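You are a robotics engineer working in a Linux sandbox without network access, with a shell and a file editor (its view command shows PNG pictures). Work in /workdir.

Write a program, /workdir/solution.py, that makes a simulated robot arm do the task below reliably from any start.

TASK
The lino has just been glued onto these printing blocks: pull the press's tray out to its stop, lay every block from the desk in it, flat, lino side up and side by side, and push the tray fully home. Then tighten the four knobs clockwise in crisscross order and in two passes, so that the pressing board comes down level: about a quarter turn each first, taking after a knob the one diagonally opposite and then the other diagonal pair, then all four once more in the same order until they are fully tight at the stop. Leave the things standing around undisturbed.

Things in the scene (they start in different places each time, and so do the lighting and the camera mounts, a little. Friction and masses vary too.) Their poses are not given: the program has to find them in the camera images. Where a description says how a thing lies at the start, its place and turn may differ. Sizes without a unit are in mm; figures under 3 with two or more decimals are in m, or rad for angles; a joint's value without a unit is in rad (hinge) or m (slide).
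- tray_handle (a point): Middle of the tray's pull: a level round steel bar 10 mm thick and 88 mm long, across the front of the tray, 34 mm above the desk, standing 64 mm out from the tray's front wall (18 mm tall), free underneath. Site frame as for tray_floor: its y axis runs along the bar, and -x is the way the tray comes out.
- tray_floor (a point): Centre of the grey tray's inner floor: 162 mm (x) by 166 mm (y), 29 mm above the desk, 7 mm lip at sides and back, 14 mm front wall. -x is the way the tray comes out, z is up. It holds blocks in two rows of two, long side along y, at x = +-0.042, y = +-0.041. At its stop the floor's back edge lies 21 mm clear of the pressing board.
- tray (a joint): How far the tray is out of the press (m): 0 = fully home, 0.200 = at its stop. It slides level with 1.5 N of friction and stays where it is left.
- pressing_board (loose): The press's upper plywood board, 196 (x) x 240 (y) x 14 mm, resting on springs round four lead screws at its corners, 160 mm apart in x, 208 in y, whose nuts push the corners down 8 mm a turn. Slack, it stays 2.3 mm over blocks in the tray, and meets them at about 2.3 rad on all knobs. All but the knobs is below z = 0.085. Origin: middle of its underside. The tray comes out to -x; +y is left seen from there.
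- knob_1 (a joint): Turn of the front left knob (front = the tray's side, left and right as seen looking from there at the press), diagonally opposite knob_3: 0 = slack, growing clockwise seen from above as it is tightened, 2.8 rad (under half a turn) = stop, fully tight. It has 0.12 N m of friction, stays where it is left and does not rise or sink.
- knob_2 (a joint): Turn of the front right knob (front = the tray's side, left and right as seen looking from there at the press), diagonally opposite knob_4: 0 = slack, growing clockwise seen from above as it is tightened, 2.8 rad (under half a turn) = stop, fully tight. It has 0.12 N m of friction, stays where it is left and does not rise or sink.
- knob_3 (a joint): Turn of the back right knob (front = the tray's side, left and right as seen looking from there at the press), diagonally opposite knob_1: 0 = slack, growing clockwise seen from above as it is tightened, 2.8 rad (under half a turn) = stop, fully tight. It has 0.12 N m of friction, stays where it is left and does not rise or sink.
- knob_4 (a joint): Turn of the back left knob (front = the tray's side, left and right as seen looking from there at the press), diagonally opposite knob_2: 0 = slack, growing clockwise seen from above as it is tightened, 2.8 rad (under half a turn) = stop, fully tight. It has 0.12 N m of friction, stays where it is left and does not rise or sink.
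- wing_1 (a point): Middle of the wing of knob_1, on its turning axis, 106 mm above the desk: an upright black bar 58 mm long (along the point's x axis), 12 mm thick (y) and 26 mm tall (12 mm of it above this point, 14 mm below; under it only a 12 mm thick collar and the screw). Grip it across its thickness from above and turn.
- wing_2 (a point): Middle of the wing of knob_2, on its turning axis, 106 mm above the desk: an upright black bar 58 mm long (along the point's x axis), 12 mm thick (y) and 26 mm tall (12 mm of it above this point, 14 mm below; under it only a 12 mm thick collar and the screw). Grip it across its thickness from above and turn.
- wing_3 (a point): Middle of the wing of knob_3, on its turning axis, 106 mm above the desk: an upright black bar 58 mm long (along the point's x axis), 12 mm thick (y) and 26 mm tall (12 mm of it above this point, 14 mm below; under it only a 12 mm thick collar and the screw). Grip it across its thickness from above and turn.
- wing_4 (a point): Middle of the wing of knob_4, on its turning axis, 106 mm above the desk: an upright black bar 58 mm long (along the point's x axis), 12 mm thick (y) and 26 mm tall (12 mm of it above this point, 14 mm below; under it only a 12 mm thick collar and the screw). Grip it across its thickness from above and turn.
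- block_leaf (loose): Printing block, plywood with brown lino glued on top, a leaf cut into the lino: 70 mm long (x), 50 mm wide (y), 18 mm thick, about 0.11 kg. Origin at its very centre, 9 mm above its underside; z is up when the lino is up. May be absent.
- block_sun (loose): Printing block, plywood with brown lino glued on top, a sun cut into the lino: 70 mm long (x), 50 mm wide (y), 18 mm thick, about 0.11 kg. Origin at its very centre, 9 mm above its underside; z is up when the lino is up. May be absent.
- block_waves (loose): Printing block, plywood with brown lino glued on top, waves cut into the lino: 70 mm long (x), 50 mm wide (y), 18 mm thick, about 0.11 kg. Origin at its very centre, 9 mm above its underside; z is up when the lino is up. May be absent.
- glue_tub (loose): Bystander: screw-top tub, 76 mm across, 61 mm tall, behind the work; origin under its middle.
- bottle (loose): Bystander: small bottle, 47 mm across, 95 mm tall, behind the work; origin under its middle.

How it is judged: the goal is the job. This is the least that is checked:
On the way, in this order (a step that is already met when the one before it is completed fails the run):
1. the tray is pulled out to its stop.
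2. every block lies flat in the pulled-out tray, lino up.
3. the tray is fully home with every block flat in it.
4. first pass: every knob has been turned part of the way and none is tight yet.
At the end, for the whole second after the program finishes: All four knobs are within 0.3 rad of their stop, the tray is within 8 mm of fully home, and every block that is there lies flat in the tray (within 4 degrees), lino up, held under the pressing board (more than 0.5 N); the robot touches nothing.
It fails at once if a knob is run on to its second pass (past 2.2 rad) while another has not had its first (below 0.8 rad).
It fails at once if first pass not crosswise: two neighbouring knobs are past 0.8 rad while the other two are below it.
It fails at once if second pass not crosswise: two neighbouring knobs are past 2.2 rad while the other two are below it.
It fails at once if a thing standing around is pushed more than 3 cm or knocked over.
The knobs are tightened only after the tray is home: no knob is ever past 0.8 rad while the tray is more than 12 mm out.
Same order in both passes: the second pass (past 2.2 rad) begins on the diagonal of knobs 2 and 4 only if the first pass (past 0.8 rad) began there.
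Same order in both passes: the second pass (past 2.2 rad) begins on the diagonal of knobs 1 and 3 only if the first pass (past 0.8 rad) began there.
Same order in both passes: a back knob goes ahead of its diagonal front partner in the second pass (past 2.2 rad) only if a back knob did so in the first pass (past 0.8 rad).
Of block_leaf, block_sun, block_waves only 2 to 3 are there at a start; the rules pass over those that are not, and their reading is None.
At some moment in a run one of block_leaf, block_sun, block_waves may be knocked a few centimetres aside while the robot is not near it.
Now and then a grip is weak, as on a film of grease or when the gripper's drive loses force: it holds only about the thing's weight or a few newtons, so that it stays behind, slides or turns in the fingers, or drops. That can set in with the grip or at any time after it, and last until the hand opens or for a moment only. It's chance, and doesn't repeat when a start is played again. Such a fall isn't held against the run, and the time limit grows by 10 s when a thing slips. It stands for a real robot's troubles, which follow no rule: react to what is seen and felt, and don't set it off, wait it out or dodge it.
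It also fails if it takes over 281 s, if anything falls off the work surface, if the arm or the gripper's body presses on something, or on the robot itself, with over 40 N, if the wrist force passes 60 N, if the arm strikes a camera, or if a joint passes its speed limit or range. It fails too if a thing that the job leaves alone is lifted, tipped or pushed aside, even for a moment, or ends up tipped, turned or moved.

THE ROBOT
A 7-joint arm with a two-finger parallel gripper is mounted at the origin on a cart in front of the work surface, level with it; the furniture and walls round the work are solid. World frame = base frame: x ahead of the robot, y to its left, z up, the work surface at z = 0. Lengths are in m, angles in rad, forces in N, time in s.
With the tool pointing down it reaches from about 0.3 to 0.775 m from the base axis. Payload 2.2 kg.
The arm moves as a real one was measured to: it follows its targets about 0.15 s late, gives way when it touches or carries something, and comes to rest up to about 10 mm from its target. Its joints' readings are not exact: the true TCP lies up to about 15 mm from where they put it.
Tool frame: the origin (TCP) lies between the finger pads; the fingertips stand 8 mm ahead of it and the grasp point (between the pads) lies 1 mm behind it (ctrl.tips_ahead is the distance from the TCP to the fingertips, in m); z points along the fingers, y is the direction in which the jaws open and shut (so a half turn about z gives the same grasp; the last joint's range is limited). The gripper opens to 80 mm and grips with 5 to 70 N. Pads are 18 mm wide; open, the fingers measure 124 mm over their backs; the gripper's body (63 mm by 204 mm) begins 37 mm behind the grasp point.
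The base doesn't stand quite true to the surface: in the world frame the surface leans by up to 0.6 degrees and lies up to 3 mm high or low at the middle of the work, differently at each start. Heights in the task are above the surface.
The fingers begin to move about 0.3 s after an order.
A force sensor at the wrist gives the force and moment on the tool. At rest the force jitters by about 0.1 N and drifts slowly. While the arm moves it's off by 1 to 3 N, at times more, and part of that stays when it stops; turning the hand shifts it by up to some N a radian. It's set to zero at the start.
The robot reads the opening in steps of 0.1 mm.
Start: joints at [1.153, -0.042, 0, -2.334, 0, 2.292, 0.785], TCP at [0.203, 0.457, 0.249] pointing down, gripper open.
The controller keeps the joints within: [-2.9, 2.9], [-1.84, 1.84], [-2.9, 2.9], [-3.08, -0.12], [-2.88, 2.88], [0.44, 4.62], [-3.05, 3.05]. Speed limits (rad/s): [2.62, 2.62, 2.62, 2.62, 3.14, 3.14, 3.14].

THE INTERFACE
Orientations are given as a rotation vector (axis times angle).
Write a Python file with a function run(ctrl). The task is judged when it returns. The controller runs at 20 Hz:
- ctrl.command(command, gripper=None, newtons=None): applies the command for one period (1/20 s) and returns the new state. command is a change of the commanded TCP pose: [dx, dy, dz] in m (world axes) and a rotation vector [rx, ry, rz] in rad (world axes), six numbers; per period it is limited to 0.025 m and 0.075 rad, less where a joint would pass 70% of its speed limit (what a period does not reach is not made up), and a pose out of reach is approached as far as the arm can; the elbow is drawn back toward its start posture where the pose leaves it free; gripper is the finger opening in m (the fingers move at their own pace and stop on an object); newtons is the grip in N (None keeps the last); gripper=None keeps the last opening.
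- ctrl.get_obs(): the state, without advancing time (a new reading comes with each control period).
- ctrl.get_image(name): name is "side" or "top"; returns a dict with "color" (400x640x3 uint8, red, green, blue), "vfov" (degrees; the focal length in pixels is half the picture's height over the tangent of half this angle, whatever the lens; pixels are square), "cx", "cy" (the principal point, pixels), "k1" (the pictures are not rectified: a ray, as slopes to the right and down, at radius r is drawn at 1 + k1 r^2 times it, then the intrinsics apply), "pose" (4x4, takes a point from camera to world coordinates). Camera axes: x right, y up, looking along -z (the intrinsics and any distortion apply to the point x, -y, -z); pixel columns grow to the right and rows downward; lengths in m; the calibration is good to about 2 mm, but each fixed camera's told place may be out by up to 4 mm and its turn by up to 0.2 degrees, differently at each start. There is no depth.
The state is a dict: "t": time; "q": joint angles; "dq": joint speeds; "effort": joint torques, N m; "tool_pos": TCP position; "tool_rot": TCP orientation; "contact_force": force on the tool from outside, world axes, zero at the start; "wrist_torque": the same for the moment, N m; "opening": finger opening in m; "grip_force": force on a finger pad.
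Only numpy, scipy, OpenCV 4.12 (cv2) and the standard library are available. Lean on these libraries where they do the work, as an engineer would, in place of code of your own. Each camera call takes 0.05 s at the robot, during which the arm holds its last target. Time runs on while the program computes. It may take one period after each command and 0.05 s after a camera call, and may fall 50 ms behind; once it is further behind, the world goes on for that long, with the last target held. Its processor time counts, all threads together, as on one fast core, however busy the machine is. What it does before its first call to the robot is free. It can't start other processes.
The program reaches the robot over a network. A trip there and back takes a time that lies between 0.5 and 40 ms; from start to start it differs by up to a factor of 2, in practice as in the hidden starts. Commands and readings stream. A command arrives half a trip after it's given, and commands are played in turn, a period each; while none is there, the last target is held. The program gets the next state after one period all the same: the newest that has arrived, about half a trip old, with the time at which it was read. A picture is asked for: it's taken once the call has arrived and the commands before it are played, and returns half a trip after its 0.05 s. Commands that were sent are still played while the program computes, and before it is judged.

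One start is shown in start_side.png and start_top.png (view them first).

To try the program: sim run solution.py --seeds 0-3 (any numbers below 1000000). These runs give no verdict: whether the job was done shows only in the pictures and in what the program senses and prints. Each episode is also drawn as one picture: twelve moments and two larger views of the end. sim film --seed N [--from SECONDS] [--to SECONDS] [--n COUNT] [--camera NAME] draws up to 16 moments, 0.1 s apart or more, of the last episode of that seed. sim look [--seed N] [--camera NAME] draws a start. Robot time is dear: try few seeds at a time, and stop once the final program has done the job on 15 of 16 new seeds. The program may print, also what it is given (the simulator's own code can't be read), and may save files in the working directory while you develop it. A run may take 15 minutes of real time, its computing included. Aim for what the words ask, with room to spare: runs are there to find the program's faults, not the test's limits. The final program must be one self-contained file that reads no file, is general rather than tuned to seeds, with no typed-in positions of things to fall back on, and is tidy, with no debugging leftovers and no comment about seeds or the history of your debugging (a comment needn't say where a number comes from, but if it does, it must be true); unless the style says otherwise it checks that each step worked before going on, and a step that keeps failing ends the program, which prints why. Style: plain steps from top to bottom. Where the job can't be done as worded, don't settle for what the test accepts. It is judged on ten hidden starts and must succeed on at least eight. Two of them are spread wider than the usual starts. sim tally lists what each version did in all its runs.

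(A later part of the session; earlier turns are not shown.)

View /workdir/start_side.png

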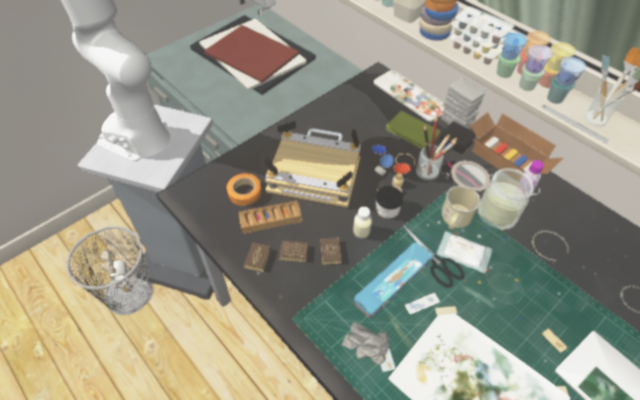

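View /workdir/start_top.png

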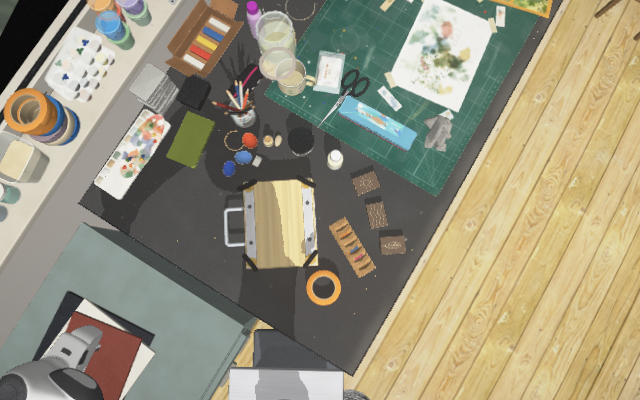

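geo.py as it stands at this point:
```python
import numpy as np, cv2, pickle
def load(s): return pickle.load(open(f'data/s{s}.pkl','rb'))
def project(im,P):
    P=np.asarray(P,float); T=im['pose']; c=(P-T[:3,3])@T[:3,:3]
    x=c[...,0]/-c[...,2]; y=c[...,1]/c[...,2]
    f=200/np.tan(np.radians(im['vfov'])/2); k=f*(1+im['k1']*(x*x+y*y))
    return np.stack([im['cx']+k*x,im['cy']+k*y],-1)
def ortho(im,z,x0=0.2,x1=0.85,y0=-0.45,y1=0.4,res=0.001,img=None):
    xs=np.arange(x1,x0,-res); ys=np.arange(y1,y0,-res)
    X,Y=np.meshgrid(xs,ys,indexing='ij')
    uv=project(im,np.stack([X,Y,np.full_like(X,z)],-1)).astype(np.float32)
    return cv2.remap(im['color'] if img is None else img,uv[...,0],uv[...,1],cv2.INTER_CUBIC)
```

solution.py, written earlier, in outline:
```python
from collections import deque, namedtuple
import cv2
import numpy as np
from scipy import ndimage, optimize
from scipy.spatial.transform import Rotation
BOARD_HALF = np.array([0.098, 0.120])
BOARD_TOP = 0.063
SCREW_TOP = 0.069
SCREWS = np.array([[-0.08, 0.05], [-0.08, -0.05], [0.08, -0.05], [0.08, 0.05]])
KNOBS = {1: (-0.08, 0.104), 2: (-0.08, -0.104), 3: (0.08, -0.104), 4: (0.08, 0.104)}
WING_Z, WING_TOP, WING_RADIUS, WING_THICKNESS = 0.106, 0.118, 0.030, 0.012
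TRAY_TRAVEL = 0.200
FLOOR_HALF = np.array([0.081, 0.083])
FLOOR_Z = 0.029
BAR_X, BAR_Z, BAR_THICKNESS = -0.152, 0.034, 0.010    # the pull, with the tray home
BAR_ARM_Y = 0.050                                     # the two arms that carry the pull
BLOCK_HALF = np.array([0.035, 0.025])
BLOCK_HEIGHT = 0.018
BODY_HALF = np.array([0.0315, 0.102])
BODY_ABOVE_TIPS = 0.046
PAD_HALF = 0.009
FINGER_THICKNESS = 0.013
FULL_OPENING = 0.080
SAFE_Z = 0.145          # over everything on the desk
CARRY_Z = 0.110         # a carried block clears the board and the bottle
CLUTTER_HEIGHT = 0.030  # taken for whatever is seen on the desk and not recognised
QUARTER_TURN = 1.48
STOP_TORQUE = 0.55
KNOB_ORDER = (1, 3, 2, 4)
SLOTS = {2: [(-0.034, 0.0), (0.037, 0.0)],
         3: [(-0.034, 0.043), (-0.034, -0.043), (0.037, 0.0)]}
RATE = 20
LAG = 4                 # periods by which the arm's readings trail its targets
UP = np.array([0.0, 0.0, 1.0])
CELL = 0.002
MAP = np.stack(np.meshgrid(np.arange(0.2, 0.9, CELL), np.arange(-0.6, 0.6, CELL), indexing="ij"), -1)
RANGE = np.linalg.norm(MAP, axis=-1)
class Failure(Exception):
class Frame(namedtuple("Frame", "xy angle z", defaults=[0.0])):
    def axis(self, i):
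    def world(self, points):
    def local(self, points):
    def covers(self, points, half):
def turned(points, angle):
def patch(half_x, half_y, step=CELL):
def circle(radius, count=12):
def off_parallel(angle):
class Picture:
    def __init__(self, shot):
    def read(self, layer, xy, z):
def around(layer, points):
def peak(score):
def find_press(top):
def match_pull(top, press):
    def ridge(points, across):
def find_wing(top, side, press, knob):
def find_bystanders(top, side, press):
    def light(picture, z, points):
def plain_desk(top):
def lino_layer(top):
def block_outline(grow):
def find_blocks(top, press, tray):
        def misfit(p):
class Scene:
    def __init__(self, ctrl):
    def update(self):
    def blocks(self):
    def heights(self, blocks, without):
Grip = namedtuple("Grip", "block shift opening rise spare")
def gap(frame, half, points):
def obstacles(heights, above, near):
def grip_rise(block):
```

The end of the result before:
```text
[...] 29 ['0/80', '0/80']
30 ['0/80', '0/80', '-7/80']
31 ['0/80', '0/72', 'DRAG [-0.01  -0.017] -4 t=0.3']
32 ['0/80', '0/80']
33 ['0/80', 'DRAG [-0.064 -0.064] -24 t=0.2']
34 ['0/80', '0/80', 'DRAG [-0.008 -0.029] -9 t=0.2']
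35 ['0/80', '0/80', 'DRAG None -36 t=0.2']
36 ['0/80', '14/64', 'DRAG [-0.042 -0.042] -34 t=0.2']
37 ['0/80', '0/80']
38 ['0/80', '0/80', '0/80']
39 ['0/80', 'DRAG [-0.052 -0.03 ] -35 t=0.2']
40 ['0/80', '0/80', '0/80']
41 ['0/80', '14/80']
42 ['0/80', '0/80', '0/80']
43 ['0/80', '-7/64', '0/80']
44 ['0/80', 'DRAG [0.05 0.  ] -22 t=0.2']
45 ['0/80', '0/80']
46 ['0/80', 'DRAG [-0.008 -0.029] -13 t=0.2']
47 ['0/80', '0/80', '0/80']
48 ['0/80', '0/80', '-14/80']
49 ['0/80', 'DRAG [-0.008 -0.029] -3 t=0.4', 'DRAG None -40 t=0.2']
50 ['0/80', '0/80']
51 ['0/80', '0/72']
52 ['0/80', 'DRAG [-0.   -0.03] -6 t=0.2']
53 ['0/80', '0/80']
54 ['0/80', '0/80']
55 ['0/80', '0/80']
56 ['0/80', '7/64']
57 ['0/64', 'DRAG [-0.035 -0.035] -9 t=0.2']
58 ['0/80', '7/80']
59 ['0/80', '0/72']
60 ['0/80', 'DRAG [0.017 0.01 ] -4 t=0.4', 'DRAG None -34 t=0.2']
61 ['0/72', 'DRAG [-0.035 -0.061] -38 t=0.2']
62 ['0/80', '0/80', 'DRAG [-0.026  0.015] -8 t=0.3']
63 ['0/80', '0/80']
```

```bash
cd /workdir; cat > tail.py <<'E'

import pickle as _pk, time as _tm
_L=[];_P=[];_E=[]
class _Proxy:
    def __init__(s,c): s.c=c; s.tips_ahead=c.tips_ahead
    def get_obs(s): return s.c.get_obs()
    def get_image(s,n):
        i=s.c.get_image(n); _P.append((s.c.get_obs()['t'],n,i)); return i
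    def command(s,c,g,n):
        o=s.c.command(c,g,n); _L.append(dict(o,goal=_A[0].goal.copy(),trim=_A[0].trim.copy(),pose=_A[0].pose)); return o
_A=[]
_ai=Arm.__init__
def _init(s,c): _ai(s,c); _A.append(s)
Arm.__init__=_init
def _t(): return _L[-1]['t'] if _L else 0
def _wrap(name,extra=lambda a,r:''):
    f=globals()[name]
    def g(*a,**k):
        t=_t(); r=f(*a,**k); _E.append((name,t,_t())); print('%6.1f +%4.1f %s'%(t,_t()-t,name),r if not isinstance(r,list) else '',extra(a,r)); return r
    globals()[name]=g
np.set_printoptions(suppress=True,precision=1)
_wrap('touch_down',lambda a,r:'level %.1f'%(a[1].levels[-1][1]*1e3-8))
_wrap('slide_tray');_wrap('measure_shift',lambda a,r:a[1].shift*1e3)
_wrap('drag_block',lambda a,r:(a[2].xy*1e3,a[4]*1e3))
_wrap('pick_block',lambda a,r:(a[2].block.xy*1e3,a[2].block.z,a[2].shift,a[2].opening,round(float(a[2].spare),3)))
_wrap('place_block',lambda a,r:(a[4],a[2].tray.local(a[0].pose[:2]-a[1].shift)*1e3))
_wrap('find_blocks',lambda a,r:'out %.1f '%(-a[1].local(a[2].xy)[0]*1e3)+' '.join(('T%s%.0f'%(a[2].local(b.xy)*1e3,np.degrees(off_parallel(b.angle-a[2].angle-np.pi/2))) if b.z==FLOOR_Z else 'D%s%.0f'%(b.xy*1e3,b.z*1e3)) for b in r))
_tw=twist
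def twist(*a):
    r=_tw(*a)
    if r=='slipped': print('   twist slipped',_t())
    return r
_wrap('turn_knob',lambda a,r:'k%d done %.2f'%(a[3],(a[4]-a[2].wings[a[3]]+.2)%np.pi-.2))
_wrap('close_tray',lambda a,r:'out %.1f'%(a[2].tray_out*1e3))
_run=run
def run(ctrl):
    p=_Proxy(ctrl)
    try:
        _run(p)
        top,side=Picture(p.get_image('top')),Picture(p.get_image('side')); pr=find_press(Picture(_P[0][2]))
        print('end wings',np.degrees([(find_wing(top,side,pr,k)-pr.angle+2.8)%np.pi for k in KNOBS]),'tray %.1f'%(match_pull(top,pr)[0]*1e3),
          'bottle moved',(find_bystanders(top,side,pr)[0][0]-find_bystanders(Picture(_P[0][2]),Picture(_P[2][2]),pr)[0][0])*1e3,'qmax %.2f'%max(abs(o['q'][6]) for o in _L))
    finally: _pk.dump((_L,_P,_E),open('data/run_%d.pkl'%_tm.time_ns(),'wb'))
E
cat > go.sh <<'E'
cat solution.py tail.py > dev.py
for s in "$@"; do sim run dev.py --seeds $s; f=$(ls -t data/run_1*.pkl 2>/dev/null| head -1); [ -n "$f" ] && mv $f data/r$s.pkl; done
E
bash go.sh 3
cat > t7.py <<'E'
from solution import *
import geo
class C:
    def get_image(s,n): return d[n][0]
T=[]
for s in (35,49,60):
    d=geo.load(s); sc=Scene(C()); bl=sc.blocks(); H=sc.heights(bl,None)
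    T.append(cv2.resize(cv2.applyColorMap((H*2100).astype(np.uint8),cv2.COLORMAP_JET)[330:110:-1,340:80:-1],None,fx=2.4,fy=2.4,interpolation=0))
cv2.imwrite('a.png',np.hstack(T))
E
python3 t7.py
```

View /workdir/a.png

```text
seed 3: ran (56.72 s, 2.94 s of it while the program computed)
  peaks (forces smoothed over 0.04 s; joint_speed as a share of its limit): {'wrist_N': 10.82, 'joint_speed': 0.49}
  printed:
       0.0 + 0.0 find_blocks  out 15.0 D[ 507.6 -339.8]0 D[ 662.6 -159.3]0 D[ 587.4 -307.6]0
       3.3 + 2.6 touch_down True level 4.9
       5.9 +11.1 slide_tray [0.5 0.4] 
      17.0 + 6.5 measure_shift True [7.7 4. ]
      26.3 + 0.0 find_blocks  out 201.0 D[ 507.5 -339.8]0 D[ 662.9 -159.3]0 D[ 587.1 -307.6]0
      31.9 + 3.0 touch_down True level 4.8
      26.3 +14.4 pick_block True (array([ 587.1, -307.6]), 0.0, 0, 0.08, 0.004)
      40.7 +10.6 place_block None ((-0.034, 0.043), array([-35.4,  51.2]))
      54.0 + 0.0 find_blocks  out 201.0 D[ 507.5 -340. ]0 D[ 662.8 -159.4]0 T[-52.8  36.7]1
    Stopped: there is no room to grip a block or to slide it clear.
    end wings [  3.4 102.4  37.9 139.9] tray 201.0 bottle moved [0. 2.] qmax 2.30
seed 3 drawn, picture: /workdir/pics/film_69_3.png
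1 run
```

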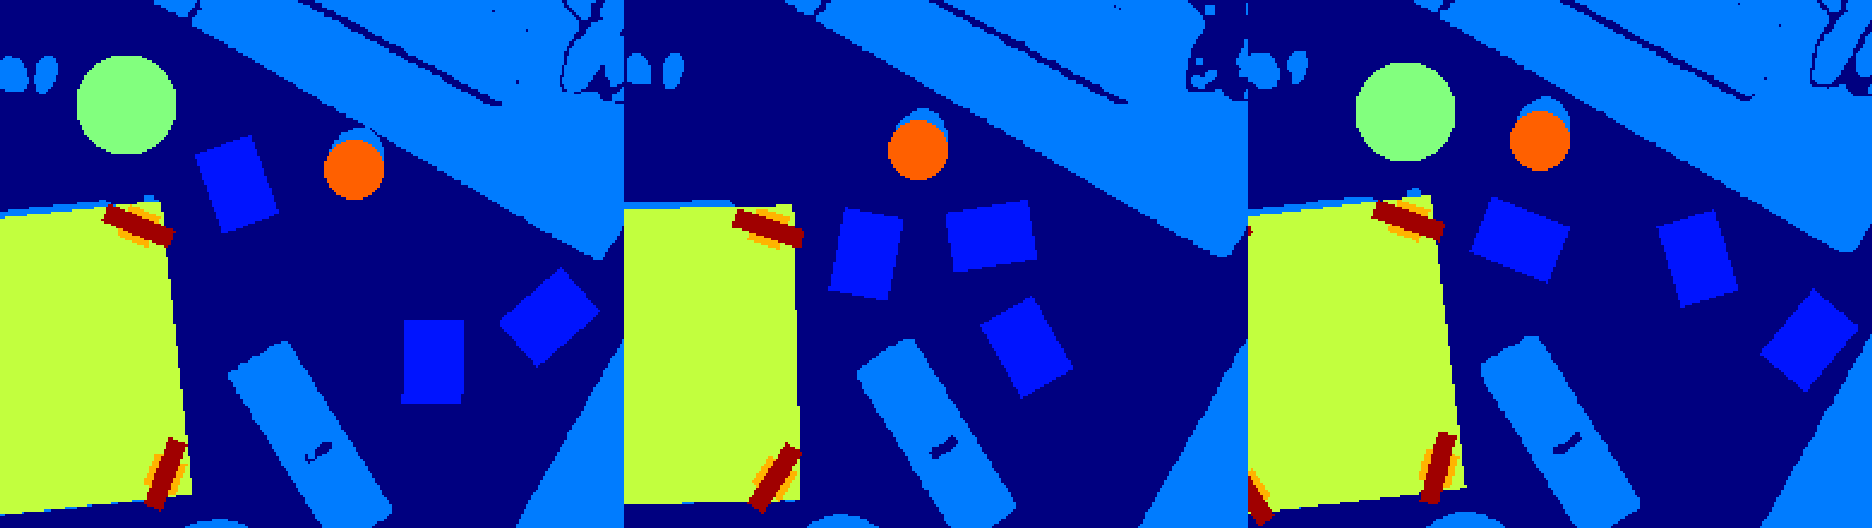

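```bash
cd /workdir; cat > sh.py <<'E'
import pickle,sys,numpy as np
np.set_printoptions(suppress=True,linewidth=200,precision=2)
L,P,E=pickle.load(open(f'data/r{sys.argv[1]}.pkl','rb')); a,b=map(float,sys.argv[2:4]); k=int(sys.argv[4]) if len(sys.argv)>4 else 3
for o in [o for o in L if a<=o['t']<=b][::k]: print('%.2f'%o['t'],(o['pose'][:3]*1e3).round(1),'%.3f'%o['pose'][5],'err',((o['pose']-o['goal'])*1e3).round(1),'F',o['contact_force'].round(1),'Mz %.2f'%o['wrist_torque'][2],'w %.1f'%(o['opening']*1e3),round(o['grip_force']))
E
python3 sh.py 3 33 52 4; python3 -c "
from geo import *
L,P,E=pickle.load(open('data/r3.pkl','rb'))
cv2.imwrite('a.png',np.vstack([ortho(P[i][2],.047,.4,.75,-.15,.45,.0006) for i in (-4,-3)])[...,::-1])"
```

View /workdir/a.png

```text
33.03 [ 595.3 -308.5   52.8] 2.482 err [-0.4  0.1  7.9 -1.1  0.1 -0.7] F [-0.5 -0.1 -0.3] Mz -0.00 w 0.4 0
33.23 [ 596.4 -309.2   46.3] 2.482 err [ 0.6 -0.5  1.4 -1.2 -0.2  0. ] F [-0.1 -0.1 -0.3] Mz 0.00 w 0.4 0
33.43 [ 597.6 -309.7   46.9] 2.482 err [ 1.9 -1.   2.  -1.5 -2.4  0.1] F [-0.1 -0.  -0.3] Mz 0.01 w 0.4 0
33.63 [ 597.4 -309.5   46.3] 2.482 err [ 1.6 -0.8  1.4 -0.5 -1.5  0.1] F [-0.1  0.4 -0.3] Mz 0.00 w 0.4 0
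33.83 [ 596.8 -309.3   45. ] 2.482 err [ 1.1 -0.6  2.   0.4  0.6 -0.1] F [-0.1  0.4  0.1] Mz 0.01 w 0.4 0
34.03 [ 596.2 -308.9   43.2] 2.482 err [ 0.4 -0.3  4.1  1.5  2.8 -0.2] F [-0.  -0.3  0.4] Mz -0.00 w 0.4 0
34.23 [ 595.6 -308.7   39. ] 2.482 err [-0.1 -0.   3.7  1.3  3.2 -0.1] F [-0.1  0.1 -0.2] Mz -0.00 w 0.4 0
34.43 [ 595.5 -308.6   34.8] 2.482 err [-0.3  0.1  3.5  0.   1.4 -0. ] F [-0.6 -0.1  0. ] Mz 0.01 w 0.4 0
34.63 [ 595.3 -308.4   31.2] 2.482 err [-0.5  0.2  3.7 -0.6  0.   0. ] F [-0.9  0.7  3. ] Mz 0.00 w 0.4 1
34.83 [ 595.4 -308.5   30.7] 2.482 err [-0.3  0.1  0.  -1.  -0.8 -0.1] F [-1.4  0.7  5. ] Mz -0.01 w 0.4 3
35.03 [ 595.6 -308.6   30.8] 2.482 err [-0.2  0.  -1.4 -1.  -1.2 -0.2] F [-1.   0.5  2.7] Mz 0.01 w 0.4 1
35.23 [ 595.8 -308.6   30.9] 2.483 err [ 0.   0.  -8.7 -1.2 -1.5  0.6] F [-0.3 -0.1 -0.5] Mz 0.00 w 0.4 0
35.43 [ 598.1 -308.    33.4] 2.486 err [ 2.4  0.7 -9.3 -1.2 -6.7  3.5] F [-0.2  0.3 -0.4] Mz 0.00 w 15.3 0
35.63 [ 600.6 -308.2   38.7] 2.488 err [  4.9   0.4  -4.   -3.2 -14.5   5.5] F [ 0.1 -0.1  0.1] Mz 0.00 w 35.2 0
35.83 [ 600.5 -308.5   38.8] 2.488 err [  4.7   0.1  -3.9  -2.8 -14.7   6.2] F [ 0.1 -0.   0. ] Mz -0.00 w 55.3 0
36.03 [ 600.5 -308.4   38.8] 2.489 err [  4.8   0.2  -3.9  -2.6 -14.7   6.4] F [-0.1  0.  -0.1] Mz 0.01 w 75.3 0
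36.23 [ 600.5 -308.4   38.8] 2.489 err [  4.8   0.3  -0.   -2.6 -14.6   6.4] F [ 0. -0. -0.] Mz 0.00 w 79.9 0
36.43 [ 598.5 -308.1   37.2] 2.487 err [ 2.7  0.5 -1.6 -1.  -9.8  4.7] F [-0.7 -0.1 -0.3] Mz -0.00 w 80.0 0
36.63 [ 595.9 -308.4   35.7] 2.484 err [ 0.2  0.3 -3.1  0.3 -3.   1.6] F [-0.2 -0.1  0.1] Mz 0.00 w 80.0 0
36.83 [ 595.4 -308.6   35.6] 2.482 err [-0.4  0.  -3.2 -0.2 -0.7 -0.4] F [-0.5  0.   0.1] Mz -0.00 w 80.0 0
37.03 [ 595.5 -308.7   37. ] 2.481 err [-0.2 -0.  -1.8 -1.  -0.  -0.9] F [-0.1 -0.1 -0.2] Mz 0.00 w 80.0 0
37.23 [ 595.7 -308.6   39. ] 2.482 err [ 0.   0.1  5.8 -0.6  0.5 -0.6] F [-0.2  0.6 -0.4] Mz 0.00 w 80.0 0
37.43 [ 594.5 -308.1   38. ] 2.482 err [-1.2  0.6 10.4  1.8  3.3 -0.4] F [ 0.3 -0.5  0.3] Mz 0.01 w 80.0 0
37.63 [ 592.3 -307.    35. ] 2.482 err [-3.5  1.7 13.   5.   8.6 -0. ] F [ 0.2 -0.3  0.1] Mz -0.01 w 80.0 0
37.83 [ 590.2 -305.8   29.8] 2.483 err [-5.5  2.8 12.   8.5 15.6  0.3] F [-0.2 -0.1 -0.1] Mz 0.01 w 80.0 0
38.03 [ 590.6 -306.    26.2] 2.483 err [-5.1  2.6  8.4  8.9 17.7  0.4] F [ 0.  -0.2  0.2] Mz 0.01 w 80.0 0
38.23 [ 594.3 -308.    25.9] 2.482 err [-1.5  0.7  8.1  4.   8.5 -0. ] F [-0.1 -0.2  0.4] Mz 0.01 w 80.0 0
38.43 [ 595.6 -308.7   20.2] 2.482 err [-0.1 -0.1  2.4  0.6  2.2 -0.2] F [-0.7  0.4 -0.4] Mz -0.01 w 80.0 0
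38.63 [ 596.5 -309.1   15.7] 2.482 err [ 0.7 -0.4 -2.1 -1.4 -1.2 -0.1] F [-0.2 -0.3 -0. ] Mz -0.00 w 80.0 0
38.83 [ 597.3 -309.5   16.1] 2.482 err [ 1.6 -0.8 -1.7 -2.2 -2.9 -0.1] F [-0.3  0.   0.1] Mz 0.00 w 74.6 0
39.03 [ 597.4 -309.6   16.2] 2.482 err [ 1.6 -0.9 -1.6 -2.2 -3.1 -0.2] F [-0.4  0.   0. ] Mz 0.02 w 55.2 0
39.23 [ 597.2 -309.8   16.2] 2.482 err [ 1.5 -1.2 -1.6 -2.5 -2.9 -0.2] F [-0.3 -0.1 -0.1] Mz -0.00 w 49.7 45
39.43 [ 597.2 -309.8   16.2] 2.482 err [ 1.5 -1.2 -5.7 -2.6 -2.9 -0.2] F [-0.5 -0.2 -0. ] Mz -0.00 w 49.7 45
39.63 [ 598.  -309.6   16.7] 2.483 err [  2.3  -1.  -17.8  -2.6  -4.5   0.3] F [ 0.   0.5 -1.7] Mz -0.00 w 49.7 45
39.83 [ 602.6 -310.5   24.4] 2.484 err [  6.8  -1.9 -21.5  -7.  -16.3   1.6] F [-0.8 -0.1 -2.3] Mz -0.01 w 49.7 45
40.03 [ 604.3 -310.3   39.3] 2.484 err [  8.5  -1.7 -12.1  -5.2 -18.3   2. ] F [-0.6 -0.3 -0. ] Mz -0.00 w 49.7 45
40.23 [ 602.4 -309.2   45.8] 2.484 err [  6.6  -0.6 -28.4  -2.5 -14.9   2. ] F [-0.8  1.1 -2.6] Mz 0.01 w 49.7 45
40.43 [ 604.8 -310.3   64.5] 2.485 err [  9.1  -1.7 -38.8  -3.6 -18.5   2.6] F [-0.2  0.2 -2.1] Mz 0.00 w 49.7 45
40.63 [ 605.9 -310.7   98.4] 2.485 err [ 10.2  -2.  -23.4  -2.  -19.7   2.6] F [-0.9  0.  -0.9] Mz -0.00 w 49.7 45
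40.83 [ 603.3 -309.3  119.4] 2.485 err [  9.5 -10.9  -3.4   1.2 -16.7 -18. ] F [-0.2 -0.1  0.3] Mz 0.00 w 49.7 45
41.03 [ 599.8 -299.4  116.6] 2.498 err [ 13.1 -38.5  -6.2  10.6  -5.  -80. ] F [-0.3 -1.  -1.6] Mz -0.01 w 49.7 45
41.23 [ 595.4 -261.6  113.1] 2.554 err [  18.   -50.4   -9.7   28.3   18.1 -122.4] F [ 1.4 -1.   0.6] Mz -0.00 w 49.7 45
41.43 [ 587.8 -207.9  114.9] 2.641 err [  19.1  -42.2   -7.9   29.4   27.4 -126.3] F [-1.7 -2.3 -2. ] Mz -0.02 w 49.7 45
41.63 [ 576.3 -160.3  115.7] 2.730 err [ 12.3 -20.   -7.1  25.5  29.7 -88. ] F [-1.   0.5 -1.8] Mz 0.01 w 49.7 45
41.83 [ 567.8 -135.5  117. ] 2.786 err [  3.7  -2.5  -5.8  21.   26.8 -40.1] F [-0.7 -0.  -1.2] Mz 0.01 w 49.7 45
42.03 [ 565.5 -131.7  117.8] 2.801 err [  0.1 -23.5  -5.   19.3  23.4 -45.8] F [-0.5 -1.1 -0.8] Mz -0.01 w 49.7 45
42.23 [ 567.8 -107.7  116.4] 2.840 err [  0.3 -39.3  -6.4  21.7  24.2 -40.7] F [-0.4  0.2 -2.6] Mz 0.01 w 49.7 45
42.43 [570.6 -64.  116.5] 2.883 err [  0.4 -46.   -6.4  25.1  25.3 -40.6] F [ 0.6 -0.1 -1.5] Mz 0.01 w 49.7 45
42.63 [572.4 -12.5 117.4] 2.926 err [ -0.9 -50.9  -5.5  24.4  26.2 -44.9] F [-1.6  0.5  0.1] Mz 0.00 w 49.7 45
42.83 [571.5  44.7 118.3] 2.974 err [ -4.8 -51.9  -4.6  22.4  25.1 -46.3] F [-0.2 -1.1 -2.2] Mz -0.00 w 49.7 45
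43.03 [570.2 102.1 123.3] 3.024 err [ -9.1 -49.9   0.4  20.5  13.7 -44. ] F [-2.1 -0.6 -2.1] Mz 0.00 w 49.7 45
43.23 [571.7 156.4 126.5] 3.070 err [-10.2 -43.6   3.6  23.7  -2.5 -38.1] F [ 0.2  0.1 -1.1] Mz 0.00 w 49.7 45
43.43 [574.7 203.7 124.6] 3.111 err [ -9.1 -32.8   1.7  28.4 -10.6 -28.3] F [-1.3 -0.4 -1. ] Mz -0.00 w 49.7 45
43.63 [577.2 239.9 124. ] 3.143 err [ -7.7 -17.    1.1  30.4  -9.1 -14.1] F [ 1.3 -0.  -1.2] Mz -0.01 w 49.7 45
43.83 [579.2 260.3 123.5] 3.161 err [-6.   0.6  3.6 31.3 -5.6  2.2] F [-0.6  0.5 -1.4] Mz 0.01 w 49.7 45
44.03 [581.  261.  120.1] 3.162 err [-4.1  1.3 17.7 24.9 -3.   3.3] F [-0.1 -0.4 -0.8] Mz -0.00 w 49.7 45
44.23 [577.6 257.2 104.5] 3.160 err [-7.5 -2.4 19.6 11.7 16.9  1.2] F [-0.5 -0.5 -1.6] Mz 0.01 w 49.7 45
44.43 [576.6 257.2  85.2] 3.161 err [-8.5 -2.4  3.3  5.3 26.1  2. ] F [ 0.4 -0.2 -1.8] Mz -0.01 w 49.7 45
44.63 [578.9 257.7  80.3] 3.162 err [-6.2 -2.  -1.6  2.4 22.3  2.5] F [ 0.3  0.  -1.1] Mz 0.00 w 49.7 45
44.83 [581.1 258.2  81.9] 3.163 err [-4.  -1.5 -0.  -0.5 16.2  3.8] F [ 0.1 -0.3 -1.4] Mz 0.00 w 49.7 45
45.03 [583.4 258.6  82.9] 3.165 err [-1.7 -1.1  1.  -3.4  6.1  5.5] F [-0.2  0.4 -1.1] Mz 0.00 w 49.7 45
45.23 [584.8 258.9  83. ] 3.166 err [-0.3 -0.8  7.1 -5.7 -1.8  7. ] F [ 0.1 -0.5 -1. ] Mz -0.00 w 49.7 45
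45.43 [584.6 259.   78. ] 3.163 err [-0.5 -0.7  8.1 -4.7 -2.7  3.6] F [-0.3  0.2 -1.2] Mz -0.00 w 49.7 45
45.63 [584.6 259.3  71. ] 3.157 err [-0.5 -0.4  7.1 -1.5 -1.3 -2.2] F [-0.6 -0.2 -0.9] Mz 0.01 w 49.7 45
45.83 [585.  259.8  65.4] 3.153 err [-0.1  0.1  7.5  0.4 -0.2 -6.4] F [-0.  -0.1 -1.1] Mz -0.01 w 49.7 45
46.03 [585.1 260.   59.5] 3.151 err [ 0.   0.3  7.6  0.3  0.4 -8.2] F [-0.4 -0.3 -0.9] Mz -0.00 w 49.7 45
46.23 [585.1 259.9  53.5] 3.150 err [ 0.   0.3  3.1 -0.4  0.2 -8.8] F [-0.2  0.1 -1.2] Mz -0.00 w 49.7 45
46.43 [585.7 260.1  51. ] 3.150 err [ 0.6  0.4  0.6 -0.9 -1.  -8.7] F [-0.3 -0.1 -1.2] Mz 0.00 w 49.7 45
46.63 [586.1 260.2  51.3] 3.154 err [ 1.   0.5  0.9 -0.1 -1.6 -4.7] F [-0.3 -0.2 -1.1] Mz 0.01 w 49.7 45
46.83 [586.1 260.   51.1] 3.158 err [ 1.   0.4  0.7  0.3 -0.9 -0.6] F [-0.2 -0.  -1.1] Mz -0.01 w 49.7 45
47.03 [585.8 260.   50.5] 3.160 err [-2.3  0.2  0.1  0.2  0.2  1.4] F [-0.3  0.1 -1.3] Mz 0.00 w 49.7 45
47.23 [587.  259.2  50.6] 3.160 err [-5.1 -0.6  0.2  0.3 -0.9  1.2] F [-0.4 -0.1 -1. ] Mz -0.01 w 49.7 45
47.43 [591.3 259.1  51.1] 3.159 err [-4.8 -0.8  0.7  2.8 -5.9  0.1] F [-0.4  0.5 -1.7] Mz 0.01 w 49.7 45
47.63 [595.9 260.1  50.3] 3.159 err [ -4.2   0.2  -0.1   5.4 -10.6  -0.3] F [-0.4 -0.8 -1.4] Mz 0.01 w 49.7 45
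47.83 [601.2 260.9  49.6] 3.159 err [ -2.9   0.9  -0.8   7.8 -16.4  -0.4] F [-0.2 -0.  -0.8] Mz -0.00 w 49.7 45
48.03 [605.9 260.6  49.6] 3.159 err [ -2.2   0.6  -0.8   6.3 -14.7  -0.4] F [-0.4  0.  -1.7] Mz -0.00 w 49.7 45
48.23 [607.6 260.4  50. ] 3.160 err [-0.   0.3 -0.4  0.1  1.2  1.3] F [-4.1 -0.6 -0.1] Mz 0.08 w 49.7 45
48.43 [607.7 260.3  50.2] 3.161 err [ 1.7  0.3 -0.2 -3.1 11.   2.3] F [-1.4  0.1 -0.9] Mz 0.04 w 49.7 45
48.63 [607.6 260.5  50.1] 3.162 err [ 5.   0.5 -0.3 -4.1 10.7  2.4] F [-0.3 -0.1 -1.2] Mz -0.00 w 49.7 45
48.83 [607.1 261.1  49.9] 3.162 err [ 4.5  1.1 -0.5 -4.9 10.9  2.9] F [ 0.1  0.1 -1.2] Mz 0.00 w 49.7 45
49.03 [606.5 260.6  49.2] 3.161 err [ 3.9  0.6 -1.2 -6.  12.3  1.8] F [-0.  -0.1 -1.7] Mz 0.00 w 49.7 45
49.23 [605.3 260.4  47.6] 3.160 err [ 2.7  0.4 -2.9 -4.6 11.2  0.8] F [-0.4 -0.8  0.6] Mz -0.00 w 49.7 45
49.43 [605.3 261.1  46.9] 3.160 err [ 2.6  1.1 -3.5 -0.6  2.7  1.1] F [-0.   0.2 -1. ] Mz -0.01 w 49.7 45
49.63 [603.8 260.8  47.4] 3.160 err [ 1.2  0.9 -0.   0.9 -0.7  1.1] F [-0.2  0.1 -1. ] Mz -0.00 w 49.7 45
49.83 [602.4 260.1  46.6] 3.160 err [-0.2  0.1  2.2  1.2 -2.3  0.7] F [-0.3  0.2  1.2] Mz -0.00 w 49.7 45
50.03 [602.3 260.1  46.4] 3.160 err [-0.3  0.1 -0.   1.2 -3.7  0.7] F [-0.5  0.1  2.9] Mz -0.00 w 49.7 45
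50.23 [602.4 260.1  46.6] 3.159 err [-0.3  0.1  0.1  1.4 -4.   0.1] F [0.1 0.4 0.3] Mz 0.02 w 49.7 45
50.43 [602.4 260.1  46.6] 3.159 err [-0.3  0.1  0.1  1.5 -3.9 -0.4] F [-0.2  0.   0.3] Mz 0.00 w 51.3 0
50.63 [602.3 259.6  46.4] 3.158 err [-0.4 -0.4 -0.4  1.1 -3.4 -1.5] F [-0.  -0.   0.1] Mz -0.00 w 57.9 0
50.83 [602.2 259.6  46.4] 3.157 err [-0.4 -0.4 -6.5  1.2 -3.4 -1.8] F [-0.2 -0.2 -0.1] Mz 0.00 w 58.0 0
51.03 [603.8 260.4  50.3] 3.157 err [  1.1   0.4 -12.4   3.6  -8.8  -2.1] F [-0.5 -0.   0. ] Mz -0.00 w 58.0 0
51.23 [606.8 261.8  59. ] 3.156 err [  4.2   1.8 -11.2   8.6 -19.5  -2.9] F [-0.3 -0.1 -0.3] Mz -0.00 w 58.0 0
51.43 [606.9 261.9  65.8] 3.156 err [  4.3   2.   -9.3   7.5 -16.7  -3.6] F [0.2 0.3 0.1] Mz -0.00 w 58.0 0
51.63 [607.  261.9  69.6] 3.155 err [  4.3   1.9 -28.6   6.6 -15.3  -3.8] F [-0.9  0.  -1.5] Mz -0.01 w 58.0 0
51.83 [609.2 262.6  90.1] 3.155 err [  6.6   2.6 -40.4   6.8 -19.2  -3.8] F [1.1 0.2 0.9] Mz -0.01 w 58.0 0
```

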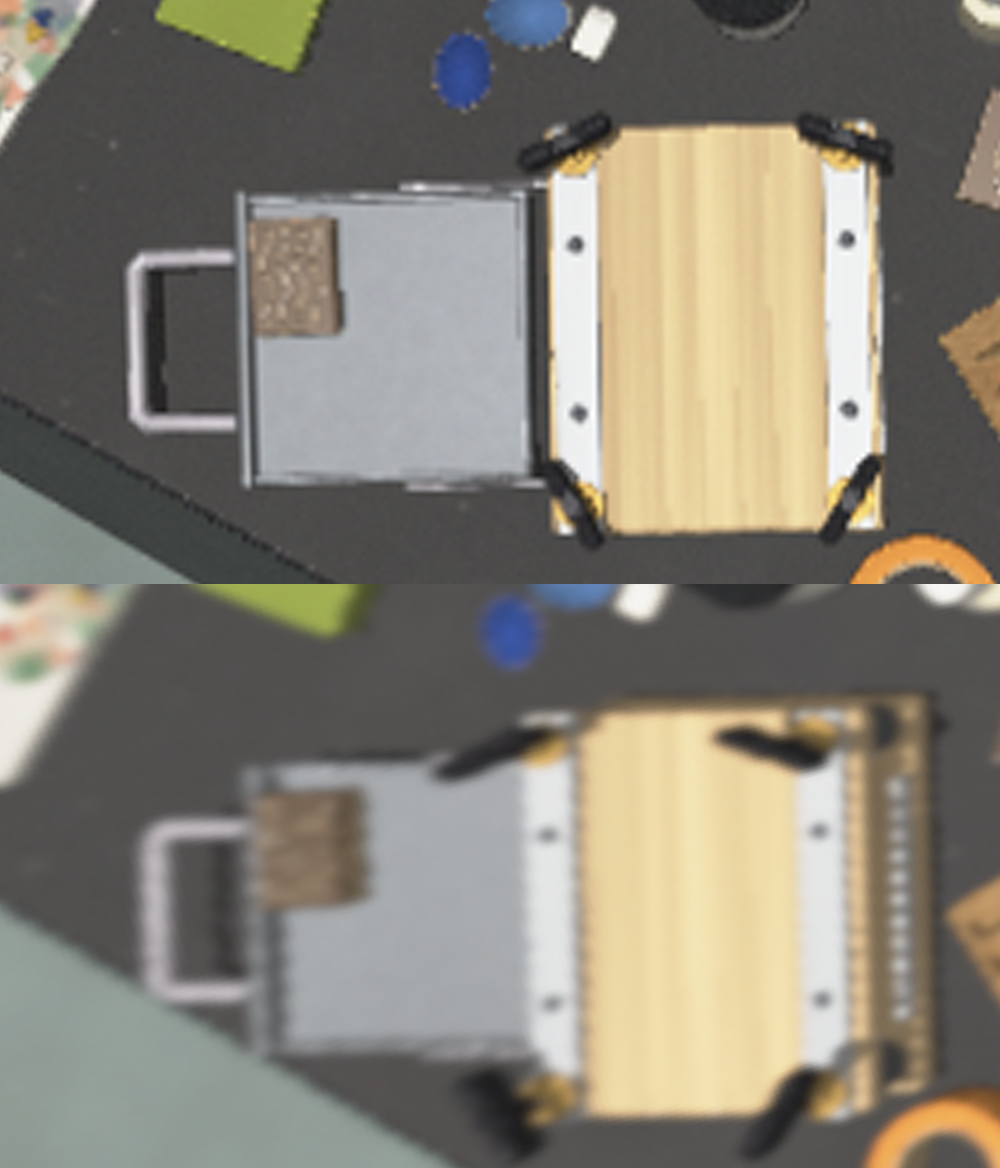

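```bash
cd /workdir; sim film --seed 3 --from 51 --to 54.2 --n 12 --camera top
```

```text
picture: /workdir/pics/part_0_3.png
```

View /workdir/pics/part_0_3.png

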